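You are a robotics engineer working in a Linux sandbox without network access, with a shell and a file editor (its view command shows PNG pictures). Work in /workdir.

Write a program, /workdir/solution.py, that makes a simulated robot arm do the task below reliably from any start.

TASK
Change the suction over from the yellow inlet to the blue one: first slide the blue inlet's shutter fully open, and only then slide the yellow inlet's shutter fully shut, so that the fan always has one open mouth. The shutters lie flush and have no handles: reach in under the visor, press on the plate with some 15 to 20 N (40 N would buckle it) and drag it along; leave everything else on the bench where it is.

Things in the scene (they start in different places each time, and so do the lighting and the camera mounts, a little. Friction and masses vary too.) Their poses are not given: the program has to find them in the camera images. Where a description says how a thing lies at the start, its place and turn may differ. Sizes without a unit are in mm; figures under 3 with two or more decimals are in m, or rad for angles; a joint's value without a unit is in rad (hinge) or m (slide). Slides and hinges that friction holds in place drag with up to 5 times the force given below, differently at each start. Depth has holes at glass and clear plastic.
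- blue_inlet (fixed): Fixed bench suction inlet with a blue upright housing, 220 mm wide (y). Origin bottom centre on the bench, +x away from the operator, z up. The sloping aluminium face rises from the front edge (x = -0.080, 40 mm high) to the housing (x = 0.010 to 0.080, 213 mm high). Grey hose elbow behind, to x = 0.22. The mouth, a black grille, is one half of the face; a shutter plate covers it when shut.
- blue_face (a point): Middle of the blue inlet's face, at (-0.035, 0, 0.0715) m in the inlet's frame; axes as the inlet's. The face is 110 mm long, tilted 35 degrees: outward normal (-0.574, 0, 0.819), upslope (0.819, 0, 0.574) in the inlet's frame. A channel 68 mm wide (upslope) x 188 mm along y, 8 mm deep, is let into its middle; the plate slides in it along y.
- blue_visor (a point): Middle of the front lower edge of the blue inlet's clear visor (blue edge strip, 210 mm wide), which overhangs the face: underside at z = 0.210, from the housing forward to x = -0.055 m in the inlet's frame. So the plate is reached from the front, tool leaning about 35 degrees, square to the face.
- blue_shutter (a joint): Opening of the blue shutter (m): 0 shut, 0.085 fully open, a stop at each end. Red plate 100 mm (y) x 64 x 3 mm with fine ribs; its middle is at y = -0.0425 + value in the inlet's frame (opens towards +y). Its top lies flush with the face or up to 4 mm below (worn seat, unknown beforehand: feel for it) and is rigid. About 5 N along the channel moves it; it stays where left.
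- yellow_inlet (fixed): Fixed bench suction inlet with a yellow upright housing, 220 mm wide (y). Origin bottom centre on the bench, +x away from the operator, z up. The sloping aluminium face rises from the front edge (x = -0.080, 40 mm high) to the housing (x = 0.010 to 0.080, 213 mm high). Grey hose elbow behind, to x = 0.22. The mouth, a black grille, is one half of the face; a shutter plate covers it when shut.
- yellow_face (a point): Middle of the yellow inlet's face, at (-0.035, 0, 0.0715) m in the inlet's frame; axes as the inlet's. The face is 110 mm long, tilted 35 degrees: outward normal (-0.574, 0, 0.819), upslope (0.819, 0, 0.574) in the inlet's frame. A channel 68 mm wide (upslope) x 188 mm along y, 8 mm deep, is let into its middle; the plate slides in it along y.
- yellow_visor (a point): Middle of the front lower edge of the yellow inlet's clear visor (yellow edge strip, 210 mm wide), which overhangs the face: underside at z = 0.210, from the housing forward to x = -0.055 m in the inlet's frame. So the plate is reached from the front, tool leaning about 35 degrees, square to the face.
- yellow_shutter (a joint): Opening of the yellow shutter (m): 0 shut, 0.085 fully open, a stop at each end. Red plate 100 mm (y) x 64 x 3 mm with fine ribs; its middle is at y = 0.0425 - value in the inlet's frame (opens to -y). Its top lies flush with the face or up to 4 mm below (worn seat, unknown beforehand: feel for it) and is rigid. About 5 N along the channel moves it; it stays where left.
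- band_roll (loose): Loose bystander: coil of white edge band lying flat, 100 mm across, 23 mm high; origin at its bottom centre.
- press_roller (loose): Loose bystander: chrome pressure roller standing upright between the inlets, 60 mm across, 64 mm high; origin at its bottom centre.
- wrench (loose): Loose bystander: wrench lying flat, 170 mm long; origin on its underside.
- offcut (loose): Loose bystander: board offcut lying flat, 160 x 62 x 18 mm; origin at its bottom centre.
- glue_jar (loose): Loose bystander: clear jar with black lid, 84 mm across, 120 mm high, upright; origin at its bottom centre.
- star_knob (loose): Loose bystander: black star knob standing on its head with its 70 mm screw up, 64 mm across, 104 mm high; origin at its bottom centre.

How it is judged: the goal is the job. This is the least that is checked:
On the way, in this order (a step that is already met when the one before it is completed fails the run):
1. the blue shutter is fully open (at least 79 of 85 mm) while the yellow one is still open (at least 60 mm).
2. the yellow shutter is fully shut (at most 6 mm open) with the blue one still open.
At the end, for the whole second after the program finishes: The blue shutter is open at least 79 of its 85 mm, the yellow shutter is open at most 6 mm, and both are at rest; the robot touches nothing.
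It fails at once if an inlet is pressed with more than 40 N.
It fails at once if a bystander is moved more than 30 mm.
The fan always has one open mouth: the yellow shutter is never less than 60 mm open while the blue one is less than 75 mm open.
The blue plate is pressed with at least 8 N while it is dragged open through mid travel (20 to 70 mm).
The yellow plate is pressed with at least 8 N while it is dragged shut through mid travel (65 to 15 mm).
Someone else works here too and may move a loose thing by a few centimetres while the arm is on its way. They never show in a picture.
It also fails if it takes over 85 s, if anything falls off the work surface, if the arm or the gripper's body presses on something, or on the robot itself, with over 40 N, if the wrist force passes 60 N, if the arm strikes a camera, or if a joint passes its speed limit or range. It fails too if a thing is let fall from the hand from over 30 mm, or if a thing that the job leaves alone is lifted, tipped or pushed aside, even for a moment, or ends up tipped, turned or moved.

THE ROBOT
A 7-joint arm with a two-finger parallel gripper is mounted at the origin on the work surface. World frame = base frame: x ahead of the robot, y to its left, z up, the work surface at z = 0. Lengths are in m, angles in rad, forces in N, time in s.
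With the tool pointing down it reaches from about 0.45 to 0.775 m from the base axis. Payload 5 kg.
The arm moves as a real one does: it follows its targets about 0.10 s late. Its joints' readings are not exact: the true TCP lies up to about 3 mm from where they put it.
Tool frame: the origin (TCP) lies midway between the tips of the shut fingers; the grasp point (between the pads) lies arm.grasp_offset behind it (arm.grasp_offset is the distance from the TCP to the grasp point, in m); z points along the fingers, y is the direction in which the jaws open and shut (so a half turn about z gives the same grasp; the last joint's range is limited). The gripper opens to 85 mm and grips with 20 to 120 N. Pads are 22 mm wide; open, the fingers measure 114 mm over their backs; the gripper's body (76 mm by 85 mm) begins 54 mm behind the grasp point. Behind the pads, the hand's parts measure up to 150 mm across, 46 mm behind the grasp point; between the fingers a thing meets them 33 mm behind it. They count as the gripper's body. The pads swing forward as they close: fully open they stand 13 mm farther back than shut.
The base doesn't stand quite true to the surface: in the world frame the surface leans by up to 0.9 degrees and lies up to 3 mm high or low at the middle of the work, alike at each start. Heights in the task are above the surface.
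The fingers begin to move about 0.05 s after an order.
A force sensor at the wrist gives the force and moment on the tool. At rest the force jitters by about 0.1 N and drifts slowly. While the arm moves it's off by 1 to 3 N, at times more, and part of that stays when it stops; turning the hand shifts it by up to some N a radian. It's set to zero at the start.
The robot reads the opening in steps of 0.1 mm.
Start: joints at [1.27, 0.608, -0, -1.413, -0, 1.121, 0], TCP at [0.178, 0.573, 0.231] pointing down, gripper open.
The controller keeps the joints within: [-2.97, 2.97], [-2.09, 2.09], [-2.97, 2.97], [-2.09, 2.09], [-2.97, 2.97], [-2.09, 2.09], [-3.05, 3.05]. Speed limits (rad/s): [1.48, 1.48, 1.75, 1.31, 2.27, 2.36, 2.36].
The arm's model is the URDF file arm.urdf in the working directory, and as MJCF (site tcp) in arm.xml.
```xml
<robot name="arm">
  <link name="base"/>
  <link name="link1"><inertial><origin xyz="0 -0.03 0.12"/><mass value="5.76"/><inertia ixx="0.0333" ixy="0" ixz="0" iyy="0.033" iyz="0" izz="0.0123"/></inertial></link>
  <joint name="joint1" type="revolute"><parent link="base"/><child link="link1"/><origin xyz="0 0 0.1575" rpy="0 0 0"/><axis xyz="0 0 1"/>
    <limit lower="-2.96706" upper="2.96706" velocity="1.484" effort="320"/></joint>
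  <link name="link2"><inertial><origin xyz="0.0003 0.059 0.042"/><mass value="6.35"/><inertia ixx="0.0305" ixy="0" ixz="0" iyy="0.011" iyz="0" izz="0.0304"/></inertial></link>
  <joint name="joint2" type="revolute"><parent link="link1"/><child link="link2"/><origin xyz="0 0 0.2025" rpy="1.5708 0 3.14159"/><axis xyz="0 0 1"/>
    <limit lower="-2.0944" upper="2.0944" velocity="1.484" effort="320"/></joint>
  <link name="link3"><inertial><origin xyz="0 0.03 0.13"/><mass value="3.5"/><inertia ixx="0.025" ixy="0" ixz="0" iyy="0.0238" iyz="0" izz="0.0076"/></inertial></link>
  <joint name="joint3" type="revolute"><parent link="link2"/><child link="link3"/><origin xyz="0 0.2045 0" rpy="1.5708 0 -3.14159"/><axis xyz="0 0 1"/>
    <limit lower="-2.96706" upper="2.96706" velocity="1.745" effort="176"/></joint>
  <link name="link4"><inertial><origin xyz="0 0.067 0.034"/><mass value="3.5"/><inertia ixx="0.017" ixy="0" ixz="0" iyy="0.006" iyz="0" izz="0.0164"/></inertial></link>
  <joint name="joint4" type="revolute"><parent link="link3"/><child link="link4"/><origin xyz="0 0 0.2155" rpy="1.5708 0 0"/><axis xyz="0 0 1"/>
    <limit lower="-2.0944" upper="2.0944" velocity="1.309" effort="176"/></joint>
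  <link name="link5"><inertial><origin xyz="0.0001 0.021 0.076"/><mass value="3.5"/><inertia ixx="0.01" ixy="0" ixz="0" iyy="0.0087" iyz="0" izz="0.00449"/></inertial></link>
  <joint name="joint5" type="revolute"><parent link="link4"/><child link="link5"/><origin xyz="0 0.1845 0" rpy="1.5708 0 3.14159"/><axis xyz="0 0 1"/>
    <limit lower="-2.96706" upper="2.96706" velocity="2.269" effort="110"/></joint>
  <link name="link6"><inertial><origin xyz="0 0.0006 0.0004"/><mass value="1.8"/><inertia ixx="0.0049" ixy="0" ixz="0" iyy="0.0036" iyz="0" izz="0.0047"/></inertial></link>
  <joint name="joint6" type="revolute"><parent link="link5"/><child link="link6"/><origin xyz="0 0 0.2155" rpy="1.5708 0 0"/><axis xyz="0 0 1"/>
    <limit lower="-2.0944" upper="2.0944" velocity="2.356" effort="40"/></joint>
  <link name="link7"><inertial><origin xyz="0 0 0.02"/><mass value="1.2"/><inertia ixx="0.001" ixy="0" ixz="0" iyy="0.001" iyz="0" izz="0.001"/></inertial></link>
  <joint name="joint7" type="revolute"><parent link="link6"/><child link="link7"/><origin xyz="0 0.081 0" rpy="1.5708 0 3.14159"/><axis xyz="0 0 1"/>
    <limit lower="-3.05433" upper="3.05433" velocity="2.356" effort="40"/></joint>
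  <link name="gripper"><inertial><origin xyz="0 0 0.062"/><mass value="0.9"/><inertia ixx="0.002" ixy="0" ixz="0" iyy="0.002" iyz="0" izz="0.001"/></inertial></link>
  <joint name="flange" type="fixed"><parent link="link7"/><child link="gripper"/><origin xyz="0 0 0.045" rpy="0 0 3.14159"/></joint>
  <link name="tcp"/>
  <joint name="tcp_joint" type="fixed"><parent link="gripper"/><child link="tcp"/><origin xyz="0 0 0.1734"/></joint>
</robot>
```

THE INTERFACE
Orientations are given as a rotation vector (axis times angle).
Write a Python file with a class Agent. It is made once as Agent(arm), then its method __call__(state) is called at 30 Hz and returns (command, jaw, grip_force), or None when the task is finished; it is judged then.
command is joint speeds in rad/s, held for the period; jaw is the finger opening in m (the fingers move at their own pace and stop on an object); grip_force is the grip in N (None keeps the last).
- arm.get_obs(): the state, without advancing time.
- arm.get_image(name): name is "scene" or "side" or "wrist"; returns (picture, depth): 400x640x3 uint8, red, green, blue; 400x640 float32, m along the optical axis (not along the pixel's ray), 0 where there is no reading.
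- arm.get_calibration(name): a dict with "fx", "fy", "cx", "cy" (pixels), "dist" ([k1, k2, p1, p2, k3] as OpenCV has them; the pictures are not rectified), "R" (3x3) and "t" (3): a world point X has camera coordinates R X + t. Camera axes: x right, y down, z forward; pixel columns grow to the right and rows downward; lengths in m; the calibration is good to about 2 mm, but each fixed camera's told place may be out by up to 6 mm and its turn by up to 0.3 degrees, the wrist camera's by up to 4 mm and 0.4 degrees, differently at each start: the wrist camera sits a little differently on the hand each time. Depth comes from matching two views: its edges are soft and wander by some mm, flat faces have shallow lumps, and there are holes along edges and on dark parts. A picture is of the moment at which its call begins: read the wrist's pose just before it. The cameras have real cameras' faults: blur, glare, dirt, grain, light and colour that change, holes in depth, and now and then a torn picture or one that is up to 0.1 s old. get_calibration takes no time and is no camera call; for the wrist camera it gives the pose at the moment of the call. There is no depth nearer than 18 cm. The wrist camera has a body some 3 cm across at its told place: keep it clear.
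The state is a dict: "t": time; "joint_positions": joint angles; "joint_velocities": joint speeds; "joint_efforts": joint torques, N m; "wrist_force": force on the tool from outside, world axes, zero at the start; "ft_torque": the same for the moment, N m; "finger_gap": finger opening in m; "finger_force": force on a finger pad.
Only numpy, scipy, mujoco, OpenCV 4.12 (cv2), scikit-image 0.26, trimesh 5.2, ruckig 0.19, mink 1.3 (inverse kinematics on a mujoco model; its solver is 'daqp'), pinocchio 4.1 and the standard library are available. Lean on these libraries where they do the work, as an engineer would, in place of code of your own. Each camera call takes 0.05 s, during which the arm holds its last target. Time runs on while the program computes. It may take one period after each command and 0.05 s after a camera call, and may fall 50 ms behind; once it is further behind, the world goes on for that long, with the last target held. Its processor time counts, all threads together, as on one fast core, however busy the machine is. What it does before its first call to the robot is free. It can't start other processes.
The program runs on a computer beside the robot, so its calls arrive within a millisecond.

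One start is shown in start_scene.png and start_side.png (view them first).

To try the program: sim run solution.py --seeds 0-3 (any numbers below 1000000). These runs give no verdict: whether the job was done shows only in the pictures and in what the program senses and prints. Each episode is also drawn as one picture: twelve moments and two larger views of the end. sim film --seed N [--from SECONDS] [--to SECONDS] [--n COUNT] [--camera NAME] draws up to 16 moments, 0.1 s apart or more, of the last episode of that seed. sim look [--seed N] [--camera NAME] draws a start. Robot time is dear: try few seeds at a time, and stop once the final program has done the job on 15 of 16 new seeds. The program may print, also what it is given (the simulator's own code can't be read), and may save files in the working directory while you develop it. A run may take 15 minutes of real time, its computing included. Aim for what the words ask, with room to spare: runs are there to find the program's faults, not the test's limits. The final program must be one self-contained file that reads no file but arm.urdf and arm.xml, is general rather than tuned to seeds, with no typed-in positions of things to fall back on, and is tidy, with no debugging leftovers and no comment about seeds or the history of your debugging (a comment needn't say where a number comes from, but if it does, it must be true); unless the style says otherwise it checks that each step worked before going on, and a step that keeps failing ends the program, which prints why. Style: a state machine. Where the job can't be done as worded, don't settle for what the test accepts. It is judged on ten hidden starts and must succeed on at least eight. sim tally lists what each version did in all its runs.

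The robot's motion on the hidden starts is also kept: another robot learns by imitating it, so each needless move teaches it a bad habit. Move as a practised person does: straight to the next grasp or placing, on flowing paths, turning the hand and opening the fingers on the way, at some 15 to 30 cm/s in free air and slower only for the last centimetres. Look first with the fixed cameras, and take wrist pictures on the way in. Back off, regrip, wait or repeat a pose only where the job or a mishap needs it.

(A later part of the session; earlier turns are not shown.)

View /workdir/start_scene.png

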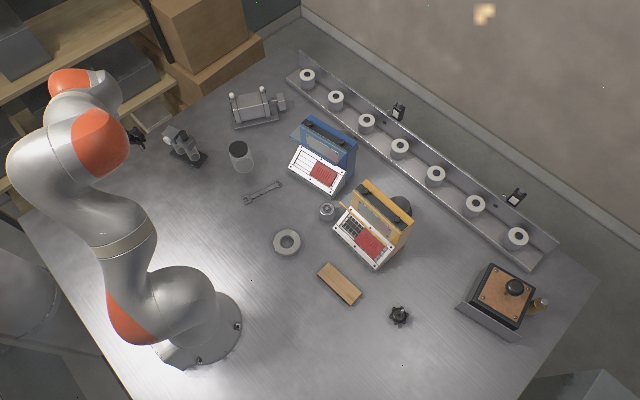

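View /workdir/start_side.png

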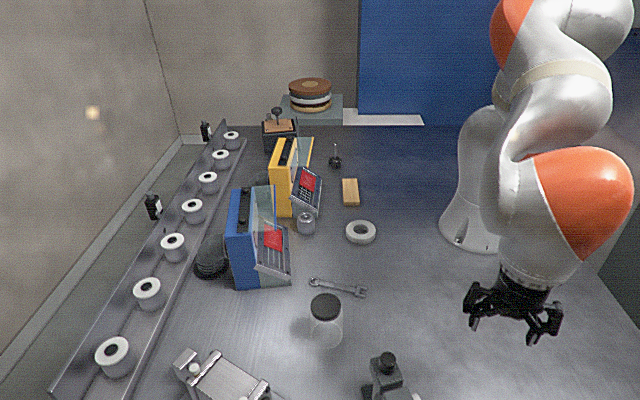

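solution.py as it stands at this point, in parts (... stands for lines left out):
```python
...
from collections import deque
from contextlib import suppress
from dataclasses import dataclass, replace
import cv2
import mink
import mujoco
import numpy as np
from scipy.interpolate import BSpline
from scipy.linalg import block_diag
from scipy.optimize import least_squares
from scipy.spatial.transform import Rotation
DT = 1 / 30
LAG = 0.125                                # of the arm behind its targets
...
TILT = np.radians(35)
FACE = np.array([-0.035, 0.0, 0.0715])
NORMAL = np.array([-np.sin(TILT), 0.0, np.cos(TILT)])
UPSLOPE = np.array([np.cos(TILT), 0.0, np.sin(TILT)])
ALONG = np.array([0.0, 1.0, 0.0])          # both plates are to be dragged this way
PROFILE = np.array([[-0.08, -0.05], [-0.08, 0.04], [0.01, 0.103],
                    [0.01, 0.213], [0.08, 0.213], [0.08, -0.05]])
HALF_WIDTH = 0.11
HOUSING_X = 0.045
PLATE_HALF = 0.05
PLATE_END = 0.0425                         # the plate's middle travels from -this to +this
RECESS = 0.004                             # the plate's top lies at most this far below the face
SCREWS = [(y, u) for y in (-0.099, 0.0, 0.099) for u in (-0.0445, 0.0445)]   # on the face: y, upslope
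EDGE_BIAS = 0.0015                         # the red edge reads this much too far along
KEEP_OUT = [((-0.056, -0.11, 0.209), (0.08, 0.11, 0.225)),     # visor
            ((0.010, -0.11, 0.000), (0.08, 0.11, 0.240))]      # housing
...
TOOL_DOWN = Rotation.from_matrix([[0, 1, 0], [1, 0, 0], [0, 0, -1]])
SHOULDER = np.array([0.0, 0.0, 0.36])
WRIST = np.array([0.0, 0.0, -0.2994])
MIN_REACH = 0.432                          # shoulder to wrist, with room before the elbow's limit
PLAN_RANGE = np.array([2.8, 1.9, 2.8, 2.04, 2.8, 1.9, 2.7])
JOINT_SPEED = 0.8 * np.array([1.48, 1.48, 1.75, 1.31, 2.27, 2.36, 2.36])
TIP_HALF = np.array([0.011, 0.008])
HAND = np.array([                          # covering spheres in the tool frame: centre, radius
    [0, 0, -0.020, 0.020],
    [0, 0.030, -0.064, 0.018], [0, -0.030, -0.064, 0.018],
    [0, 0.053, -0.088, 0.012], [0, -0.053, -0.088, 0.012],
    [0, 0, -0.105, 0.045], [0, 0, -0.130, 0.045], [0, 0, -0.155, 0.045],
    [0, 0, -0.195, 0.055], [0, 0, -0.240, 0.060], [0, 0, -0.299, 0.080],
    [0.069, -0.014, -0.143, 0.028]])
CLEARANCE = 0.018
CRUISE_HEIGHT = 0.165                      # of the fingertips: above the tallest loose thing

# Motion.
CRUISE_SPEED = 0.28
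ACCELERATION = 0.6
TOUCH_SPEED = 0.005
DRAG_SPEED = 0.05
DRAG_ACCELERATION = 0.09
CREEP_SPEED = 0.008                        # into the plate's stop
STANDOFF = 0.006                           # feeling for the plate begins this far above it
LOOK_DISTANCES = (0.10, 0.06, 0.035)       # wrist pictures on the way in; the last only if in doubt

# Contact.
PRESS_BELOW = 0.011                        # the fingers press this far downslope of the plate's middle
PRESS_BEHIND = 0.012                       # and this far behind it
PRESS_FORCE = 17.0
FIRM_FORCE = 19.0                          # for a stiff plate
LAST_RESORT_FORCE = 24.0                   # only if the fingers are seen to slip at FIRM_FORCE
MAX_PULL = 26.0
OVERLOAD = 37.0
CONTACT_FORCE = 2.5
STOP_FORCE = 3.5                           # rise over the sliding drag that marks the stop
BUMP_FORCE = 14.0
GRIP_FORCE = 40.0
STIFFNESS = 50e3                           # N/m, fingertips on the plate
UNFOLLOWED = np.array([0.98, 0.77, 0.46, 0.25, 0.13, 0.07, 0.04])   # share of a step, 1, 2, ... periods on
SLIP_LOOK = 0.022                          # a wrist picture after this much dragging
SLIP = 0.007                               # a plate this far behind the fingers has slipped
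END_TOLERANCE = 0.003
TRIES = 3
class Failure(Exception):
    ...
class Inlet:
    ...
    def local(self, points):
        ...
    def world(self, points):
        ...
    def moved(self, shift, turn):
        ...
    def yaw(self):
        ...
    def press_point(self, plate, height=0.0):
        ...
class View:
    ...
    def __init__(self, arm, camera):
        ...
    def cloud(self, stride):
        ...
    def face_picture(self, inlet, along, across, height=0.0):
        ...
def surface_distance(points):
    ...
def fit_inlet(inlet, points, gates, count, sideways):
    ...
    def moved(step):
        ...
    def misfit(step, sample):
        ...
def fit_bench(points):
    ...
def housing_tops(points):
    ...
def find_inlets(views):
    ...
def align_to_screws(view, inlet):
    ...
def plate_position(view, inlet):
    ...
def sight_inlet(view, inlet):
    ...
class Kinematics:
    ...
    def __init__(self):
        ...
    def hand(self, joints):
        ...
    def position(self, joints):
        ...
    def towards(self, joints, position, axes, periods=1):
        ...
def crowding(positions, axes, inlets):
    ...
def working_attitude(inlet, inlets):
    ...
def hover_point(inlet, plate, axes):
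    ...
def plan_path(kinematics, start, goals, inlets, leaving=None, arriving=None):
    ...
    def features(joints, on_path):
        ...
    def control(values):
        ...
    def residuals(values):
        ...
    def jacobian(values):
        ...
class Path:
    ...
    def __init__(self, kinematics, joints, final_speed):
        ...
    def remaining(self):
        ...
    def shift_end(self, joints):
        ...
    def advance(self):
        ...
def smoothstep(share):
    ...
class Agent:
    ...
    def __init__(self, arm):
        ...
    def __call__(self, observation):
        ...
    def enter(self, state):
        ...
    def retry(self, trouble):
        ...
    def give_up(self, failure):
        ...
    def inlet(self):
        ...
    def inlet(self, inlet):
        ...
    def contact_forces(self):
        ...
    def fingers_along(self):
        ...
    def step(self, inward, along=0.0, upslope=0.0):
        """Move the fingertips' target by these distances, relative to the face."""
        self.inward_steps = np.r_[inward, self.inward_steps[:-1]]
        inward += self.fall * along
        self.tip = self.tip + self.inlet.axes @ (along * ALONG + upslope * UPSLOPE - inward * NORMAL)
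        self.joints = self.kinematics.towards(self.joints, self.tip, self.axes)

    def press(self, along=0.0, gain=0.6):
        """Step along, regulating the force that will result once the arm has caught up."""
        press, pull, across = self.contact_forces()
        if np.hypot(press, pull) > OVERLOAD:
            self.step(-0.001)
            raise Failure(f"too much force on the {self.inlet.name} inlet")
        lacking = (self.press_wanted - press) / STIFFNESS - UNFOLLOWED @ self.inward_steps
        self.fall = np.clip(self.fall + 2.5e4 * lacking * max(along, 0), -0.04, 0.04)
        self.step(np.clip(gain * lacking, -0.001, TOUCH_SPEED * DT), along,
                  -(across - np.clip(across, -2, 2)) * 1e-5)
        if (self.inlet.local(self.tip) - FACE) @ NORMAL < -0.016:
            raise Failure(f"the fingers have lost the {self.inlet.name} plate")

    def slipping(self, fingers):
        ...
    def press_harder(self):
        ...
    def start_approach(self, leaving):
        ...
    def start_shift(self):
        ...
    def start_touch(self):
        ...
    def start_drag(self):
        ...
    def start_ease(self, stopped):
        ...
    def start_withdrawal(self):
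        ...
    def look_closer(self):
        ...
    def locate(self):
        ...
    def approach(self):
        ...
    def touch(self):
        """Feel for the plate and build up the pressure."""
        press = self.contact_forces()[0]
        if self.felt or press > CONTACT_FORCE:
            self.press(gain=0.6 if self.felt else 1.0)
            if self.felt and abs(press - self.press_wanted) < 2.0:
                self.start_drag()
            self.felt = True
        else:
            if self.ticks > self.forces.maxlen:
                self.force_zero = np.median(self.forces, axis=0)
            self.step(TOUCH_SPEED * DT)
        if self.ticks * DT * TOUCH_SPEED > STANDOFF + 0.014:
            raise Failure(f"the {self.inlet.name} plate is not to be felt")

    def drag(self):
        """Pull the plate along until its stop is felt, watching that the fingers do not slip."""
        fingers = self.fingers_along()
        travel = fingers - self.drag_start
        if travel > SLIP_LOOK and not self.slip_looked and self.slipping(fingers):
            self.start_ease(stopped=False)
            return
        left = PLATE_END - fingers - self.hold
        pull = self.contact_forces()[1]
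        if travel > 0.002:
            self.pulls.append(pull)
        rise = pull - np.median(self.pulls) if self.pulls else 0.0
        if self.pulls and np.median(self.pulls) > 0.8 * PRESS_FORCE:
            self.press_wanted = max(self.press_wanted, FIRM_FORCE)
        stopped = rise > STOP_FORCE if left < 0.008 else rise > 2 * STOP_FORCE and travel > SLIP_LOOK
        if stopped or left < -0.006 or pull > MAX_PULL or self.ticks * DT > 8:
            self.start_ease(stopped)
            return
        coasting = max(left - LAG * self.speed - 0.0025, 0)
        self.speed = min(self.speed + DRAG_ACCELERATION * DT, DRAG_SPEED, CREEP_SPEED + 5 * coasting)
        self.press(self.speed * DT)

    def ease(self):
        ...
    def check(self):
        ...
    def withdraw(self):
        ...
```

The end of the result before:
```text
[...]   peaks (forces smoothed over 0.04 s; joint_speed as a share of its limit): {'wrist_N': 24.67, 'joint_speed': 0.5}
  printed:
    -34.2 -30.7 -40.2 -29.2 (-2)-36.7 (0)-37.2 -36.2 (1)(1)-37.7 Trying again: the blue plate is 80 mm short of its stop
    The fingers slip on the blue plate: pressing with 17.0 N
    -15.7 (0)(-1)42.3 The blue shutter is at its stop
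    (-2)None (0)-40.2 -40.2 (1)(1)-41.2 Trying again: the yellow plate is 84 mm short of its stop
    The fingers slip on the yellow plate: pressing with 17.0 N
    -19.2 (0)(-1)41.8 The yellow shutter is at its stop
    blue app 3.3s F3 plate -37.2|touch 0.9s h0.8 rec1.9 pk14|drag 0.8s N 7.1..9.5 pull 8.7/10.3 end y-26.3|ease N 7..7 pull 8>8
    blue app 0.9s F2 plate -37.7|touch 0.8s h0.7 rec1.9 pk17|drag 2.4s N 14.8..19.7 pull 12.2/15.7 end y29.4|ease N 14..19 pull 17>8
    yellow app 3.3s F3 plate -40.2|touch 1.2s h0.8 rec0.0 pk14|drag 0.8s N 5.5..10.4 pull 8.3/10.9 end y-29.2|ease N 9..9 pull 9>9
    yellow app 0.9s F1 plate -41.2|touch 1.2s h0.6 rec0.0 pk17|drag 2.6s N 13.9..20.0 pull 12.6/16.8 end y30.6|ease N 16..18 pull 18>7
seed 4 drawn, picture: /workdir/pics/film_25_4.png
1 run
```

```bash
cd /workdir; ls dev/r*.pkl | wc -l; python3 - <<'E'
import sys,pickle,glob;sys.path.insert(0,'.')
from solution import *
np.set_printoptions(precision=2,suppress=True,linewidth=170)
K=Kinematics();B=np.c_[NORMAL,ALONG,UPSLOPE]
for f in sorted(glob.glob('dev/r*.pkl'))[3:6]:
    R=pickle.load(open(f,'rb'))['rows'];D=[k for k,w in enumerate(R) if w['state']=='drag' and w['inlet'][0]=='blue']
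    I=Inlet(*R[D[0]]['inlet']);F=np.array([(R[k]['wrist_force']-R[k]['zero'])@I.axes@B for k in D])
    print(f,F[:,0].round(0).astype(int).tolist())
    if F[:,0].min()<11:
        for w in R[D[0]-5:D[0]+24]:
            g=lambda q:(I.local(K.position(q))-FACE)@B*1000
            print(w['state'],g(w['cmd']),g(w['joint_positions']),(w['wrist_force']-w['zero'])@I.axes@B)
E
```

View /workdir/pics/film_24_1.png

```text
7
dev/r1799215004363087815.pkl [18, 17, 16, 16, 17, 18, 19, 20, 21, 21, 20, 20, 20, 19, 19, 19, 19, 19, 18, 19, 18, 18, 17, 17, 16, 16, 16, 17, 17, 17, 17, 17, 16, 17, 17, 17, 16, 16, 16, 16, 16, 16, 16, 17, 16, 16, 17, 17, 16, 16, 16, 17, 17, 16, 16, 16, 16, 17, 17, 17, 17, 17, 17, 17, 17, 17, 17, 17, 17, 17, 17, 17, 17, 17, 18, 20]
dev/r1799215005854603722.pkl [17, 16, 15, 15, 14, 14, 13, 11, 11, 11, 12, 13, 14, 15, 17, 18, 18, 20, 21, 21, 22, 21, 21, 21, 20, 20, 20, 20, 19, 19, 19, 19, 18, 18, 18, 17, 17, 17, 17, 16, 16, 16, 16, 16, 16, 17, 17, 16, 16, 17, 16, 16, 16, 16, 16, 17, 17, 17, 17, 16, 17, 17, 17, 16, 16, 16, 16, 17, 17, 17, 17, 17, 17, 17, 17, 17, 17, 17, 17, 16]
touch [ -4.19 -53.75 -11.  ] [ -3.56 -53.75 -11.  ] [ 0.09  0.01 -0.04]
touch [ -4.35 -53.75 -11.  ] [ -3.72 -53.75 -11.  ] [0.12 0.1  0.1 ]
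touch [ -4.52 -53.75 -11.  ] [ -3.89 -53.75 -11.  ] [1.08 0.09 0.17]
touch [ -4.23 -53.75 -11.  ] [ -4.04 -53.76 -11.01] [ 8.84  0.99 -0.2 ]
touch [ -4.25 -53.75 -11.  ] [ -4.15 -53.77 -11.  ] [15.65  1.65 -0.49]
drag [ -4.27 -53.65 -11.  ] [ -4.18 -53.77 -10.99] [17.39  1.88 -0.71]
drag [ -4.29 -53.45 -11.  ] [ -4.15 -53.77 -10.99] [15.79  1.79 -0.61]
drag [ -4.31 -53.15 -11.  ] [ -4.14 -53.76 -10.99] [14.81  1.43 -0.66]
drag [ -4.32 -52.75 -11.  ] [ -4.13 -53.73 -10.98] [14.57  0.42 -0.77]
drag [ -4.34 -52.25 -11.  ] [ -4.13 -53.68 -10.98] [14.25 -1.44 -1.27]
drag [ -4.36 -51.65 -11.  ] [ -4.13 -53.61 -10.97] [13.79 -3.93 -1.73]
drag [ -4.38 -50.95 -11.  ] [ -4.12 -53.51 -10.96] [12.75 -7.32 -2.1 ]
drag [ -4.42 -50.15 -11.01] [ -4.1  -53.39 -10.94] [ 11.43 -10.75  -2.95]
drag [ -4.46 -49.25 -11.01] [ -4.09 -53.15 -10.93] [ 10.69 -10.98  -2.1 ]
drag [ -4.49 -48.25 -11.01] [ -4.09 -52.65 -10.88] [ 11.   -11.83  -1.48]
drag [ -4.51 -47.15 -11.01] [ -4.11 -51.98 -10.86] [ 12.   -13.04  -1.61]
drag [ -4.52 -45.95 -11.02] [ -4.12 -51.24 -10.85] [ 13.31 -13.03  -2.26]
drag [ -4.54 -44.65 -11.02] [ -4.14 -50.37 -10.85] [ 14.22 -12.72  -2.21]
drag [ -4.56 -43.25 -11.02] [ -4.15 -49.38 -10.85] [ 14.98 -12.87  -2.65]
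drag [ -4.55 -41.75 -11.04] [ -4.16 -48.28 -10.85] [ 16.79 -12.98  -3.1 ]
drag [ -4.55 -40.15 -11.04] [ -4.17 -47.08 -10.86] [ 17.81 -12.61  -2.64]
drag [ -4.55 -38.49 -11.05] [ -4.17 -45.81 -10.91] [ 18.31 -12.98  -2.8 ]
drag [ -4.54 -36.82 -11.07] [ -4.17 -44.38 -10.91] [ 19.71 -12.89  -3.56]
drag [ -4.52 -35.15 -11.08] [ -4.17 -42.85 -10.91] [ 20.51 -13.26  -3.84]
drag [ -4.49 -33.49 -11.1 ] [ -4.16 -41.27 -10.92] [ 21.46 -13.18  -3.43]
drag [ -4.47 -31.82 -11.11] [ -4.15 -39.64 -10.92] [ 21.67 -12.84  -3.41]
drag [ -4.45 -30.15 -11.13] [ -4.13 -37.99 -10.92] [ 21.19 -12.71  -3.5 ]
drag [ -4.43 -28.49 -11.14] [ -4.12 -36.33 -10.93] [ 21.25 -12.84  -3.38]
drag [ -4.4  -26.82 -11.15] [ -4.1  -34.67 -10.94] [ 20.91 -12.54  -2.65]
dev/r1799215006420820427.pkl [15, 16, 16, 16, 15, 14, 12, 11, 10, 11, 11, 12, 12, 13, 15, 17, 17, 18, 19, 20, 20, 21, 21, 21, 21, 21, 21, 20, 19, 18, 19, 19, 19, 19, 18, 18, 17, 17, 17, 16, 16, 17, 17, 16, 17, 16, 16, 15, 16, 16, 16, 16, 17, 16, 16, 16, 17, 17, 17, 17, 17, 17, 16, 16, 16, 17, 17, 17, 17, 17, 17, 17, 17, 17, 17, 17, 17, 17, 17, 17, 17, 17, 17, 17, 17, 17, 17, 16]
touch [ -3.7  -54.25 -11.  ] [ -3.52 -54.27 -10.98] [14.03  1.89 -0.75]
touch [ -3.72 -54.25 -11.  ] [ -3.52 -54.27 -10.98] [13.72  1.82 -0.73]
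touch [ -3.73 -54.25 -11.  ] [ -3.53 -54.27 -10.98] [14.05  2.03 -0.82]
touch [ -3.74 -54.25 -11.  ] [ -3.53 -54.28 -10.98] [14.41  2.02 -0.79]
touch [ -3.74 -54.25 -11.  ] [ -3.55 -54.28 -10.98] [15.26  2.14 -0.87]
drag [ -3.74 -54.15 -11.  ] [ -3.55 -54.28 -10.98] [15.47  2.35 -0.9 ]
drag [ -3.75 -53.95 -11.  ] [ -3.56 -54.28 -10.98] [15.92  2.16 -1.01]
drag [ -3.75 -53.65 -11.  ] [ -3.56 -54.27 -10.97] [15.91  1.92 -1.03]
drag [ -3.76 -53.25 -11.  ] [ -3.56 -54.24 -10.97] [15.76  1.02 -1.24]
drag [ -3.78 -52.75 -11.  ] [ -3.55 -54.18 -10.97] [14.96 -0.8  -1.41]
drag [ -3.8  -52.15 -11.  ] [ -3.54 -54.11 -10.96] [14.05 -3.27 -1.78]
drag [ -3.83 -51.45 -11.  ] [ -3.52 -54.02 -10.95] [12.42 -6.52 -2.22]
drag [ -3.87 -50.65 -11.01] [ -3.5  -53.9  -10.94] [ 10.97 -10.07  -2.66]
drag [ -3.91 -49.75 -11.01] [ -3.49 -53.66 -10.93] [10.48 -9.92 -1.71]
drag [ -3.94 -48.75 -11.01] [ -3.49 -53.16 -10.88] [ 10.63 -10.18  -1.57]
drag [ -3.97 -47.65 -11.01] [ -3.51 -52.49 -10.85] [ 11.31 -11.14  -1.53]
drag [ -4.   -46.45 -11.01] [ -3.53 -51.74 -10.82] [ 11.6  -12.37  -1.54]
drag [ -4.02 -45.15 -11.01] [ -3.53 -50.93 -10.76] [ 12.4  -12.93  -1.24]
drag [ -4.04 -43.75 -11.01] [ -3.54 -49.98 -10.74] [ 13.4  -13.33  -1.67]
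drag [ -4.05 -42.25 -11.01] [ -3.56 -48.89 -10.75] [ 15.11 -13.04  -1.8 ]
drag [ -4.06 -40.65 -11.01] [ -3.58 -47.69 -10.74] [ 16.68 -12.78  -2.17]
drag [ -4.07 -38.99 -11.02] [ -3.58 -46.39 -10.74] [ 17.17 -13.3   -2.19]
drag [ -4.07 -37.32 -11.02] [ -3.59 -44.99 -10.75] [ 18.   -12.84  -2.17]
drag [ -4.06 -35.65 -11.02] [ -3.59 -43.48 -10.75] [ 19.03 -12.88  -1.72]
drag [ -4.06 -33.99 -11.02] [ -3.59 -41.92 -10.76] [ 19.72 -12.93  -2.06]
drag [ -4.05 -32.32 -11.03] [ -3.6  -40.31 -10.79] [ 20.18 -12.9   -3.08]
drag [ -4.03 -30.65 -11.04] [ -3.59 -38.67 -10.81] [ 20.58 -12.88  -3.3 ]
drag [ -4.01 -28.99 -11.05] [ -3.59 -36.99 -10.82] [ 20.8  -12.71  -3.34]
drag [ -3.99 -27.32 -11.07] [ -3.58 -35.31 -10.82] [ 20.98 -12.61  -3.51]
```

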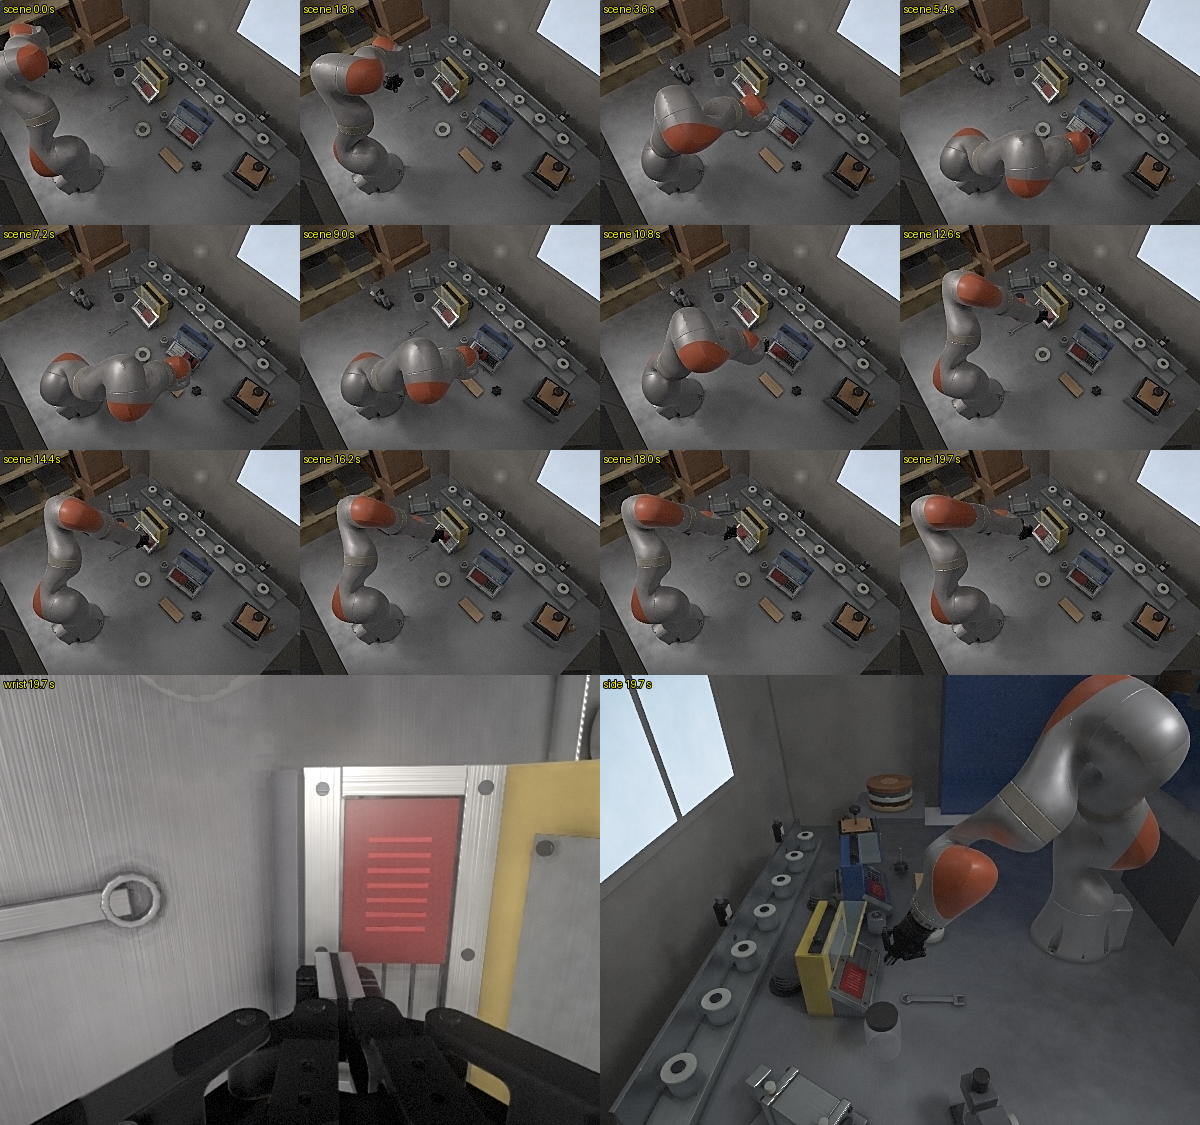

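```bash
cd /workdir; python3 - <<'E'
s=open('solution.py').read()
def rep(a,b):
    global s
    assert a in s,a
    s=s.replace(a,b)
rep("DRAG_ACCELERATION = 0.09\n","DRAG_ACCELERATION = 0.12\nLOADING_SPEED = 0.004                      # until the plate moves: the arm flexes as the pull builds\n")
rep("""        self.speed = min(self.speed + DRAG_ACCELERATION * DT, DRAG_SPEED, CREEP_SPEED + 5 * coasting)
""","""        fastest = DRAG_SPEED if travel > 0.0008 else LOADING_SPEED
        self.speed = min(self.speed + DRAG_ACCELERATION * DT, fastest, CREEP_SPEED + 5 * coasting)
""")
rep("""        self.fall = np.clip(self.fall + 2.5e4 * lacking * max(along, 0), -0.04, 0.04)
""","""        if along > 2 * CREEP_SPEED * DT:
            self.fall = np.clip(self.fall + 2e4 * lacking * along, -0.04, 0.04)
""")
rep("def press(self, along=0.0, gain=0.6)","def press(self, along=0.0, gain=0.8)")
rep("self.press(gain=0.6 if self.felt else 1.0)","self.press()")
rep("def press(self, along=0.0, gain=0.8)","def press(self, along=0.0)")
rep("np.clip(gain * lacking,","np.clip(0.9 * lacking,")
open('solution.py','w').write(s)
E
cat solution.py dev/wrap.txt > dev/logged.py; sim run dev/logged.py --seeds 1,5,6,9
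```

```text
seed 1: ran (20.16 s, 0.19 s of it while the program computed)
  peaks (forces smoothed over 0.04 s; joint_speed as a share of its limit): {'wrist_N': 26.42, 'joint_speed': 0.57}
  printed:
    -39.7 -28.2 -34.7 -35.2 (1)-42.2 (0)-42.2 -19.2 (1)(0)42.3 The blue shutter is at its stop
    (0)None (0)-42.2 -17.7 (-1)(-1)41.3 The yellow shutter is at its stop
    blue app 4.8s F3 plate -42.2|touch 1.7s h-3.6 rec2.4 pk16|drag 3.2s N 13.5..19.0 pull 12.3/16.3 end y30.5|ease N 15..22 pull 15>5
    yellow app 3.0s F3 plate -42.2|touch 1.4s h-1.7 rec1.2 pk16|drag 3.0s N 15.6..19.0 pull 12.4/17.0 end y28.5|ease N 14..20 pull 19>9
seed 5: ran (20.01 s, 0.24 s of it while the program computed)
  peaks (forces smoothed over 0.04 s; joint_speed as a share of its limit): {'wrist_N': 25.68, 'joint_speed': 0.62}
  printed:
    -31.2 -21.2 -37.7 -33.7 (4)-27.7 (1)-31.7 -8.7 (0)(-1)42.8 The blue shutter is at its stop
    (3)None (0)-40.7 -16.2 (-1)(-2)43.3 The yellow shutter is at its stop
    blue app 4.7s F4 plate -31.7|touch 2.1s h1.2 rec1.0 pk15|drag 2.7s N 15.6..19.2 pull 12.3/16.1 end y29.6|ease N 17..20 pull 18>11
    yellow app 3.4s F3 plate -40.7|touch 1.0s h-0.1 rec1.5 pk17|drag 2.9s N 15.3..18.6 pull 9.0/12.6 end y28.7|ease N 15..19 pull 14>8
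seed 6: ran (20.15 s, 0.15 s of it while the program computed)
  peaks (forces smoothed over 0.04 s; joint_speed as a share of its limit): {'wrist_N': 23.64, 'joint_speed': 0.58}
  printed:
    -43.7 -36.2 -28.7 -25.7 (-5)-41.7 (1)-42.2 -19.2 (0)(-1)42.3 The blue shutter is at its stop
    (-4)-30.7 (0)-30.7 -7.7 (1)(0)42.3 The yellow shutter is at its stop
    blue app 3.2s F4 plate -42.2|touch 2.3s h-4.4 rec3.5 pk15|drag 3.1s N 15.2..18.7 pull 10.3/14.5 end y30.3|ease N 16..17 pull 15>8
    yellow app 3.6s F4 plate -30.7|touch 1.9s h-3.2 rec0.3 pk15|drag 2.9s N 14.4..19.9 pull 12.3/16.4 end y30.8|ease N 15..20 pull 15>5
seed 9: ran (19.61 s, 0.14 s of it while the program computed)
  peaks (forces smoothed over 0.04 s; joint_speed as a share of its limit): {'wrist_N': 24.67, 'joint_speed': 0.5}
  printed:
    -37.7 -16.2 -31.2 -21.7 (-5)-37.2 (0)-37.7 -14.7 (0)(-1)42.3 The blue shutter is at its stop
    (-4)None (-1)-36.7 -13.7 (0)(-1)42.8 The yellow shutter is at its stop
    blue app 4.7s F3 plate -37.7|touch 1.7s h-2.3 rec0.6 pk16|drag 3.0s N 13.9..18.3 pull 12.2/16.1 end y30.0|ease N 15..20 pull 17>6
    yellow app 2.5s F3 plate -36.7|touch 1.7s h-2.1 rec0.0 pk18|drag 2.9s N 15.5..19.1 pull 12.2/16.5 end y30.6|ease N 15..18 pull 18>9
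seed 1 drawn, picture: /workdir/pics/film_29_1.png
seed 5 drawn, picture: /workdir/pics/film_29_5.png
seed 6 drawn, picture: /workdir/pics/film_29_6.png
seed 9 drawn, picture: /workdir/pics/film_29_9.png
4 run
```

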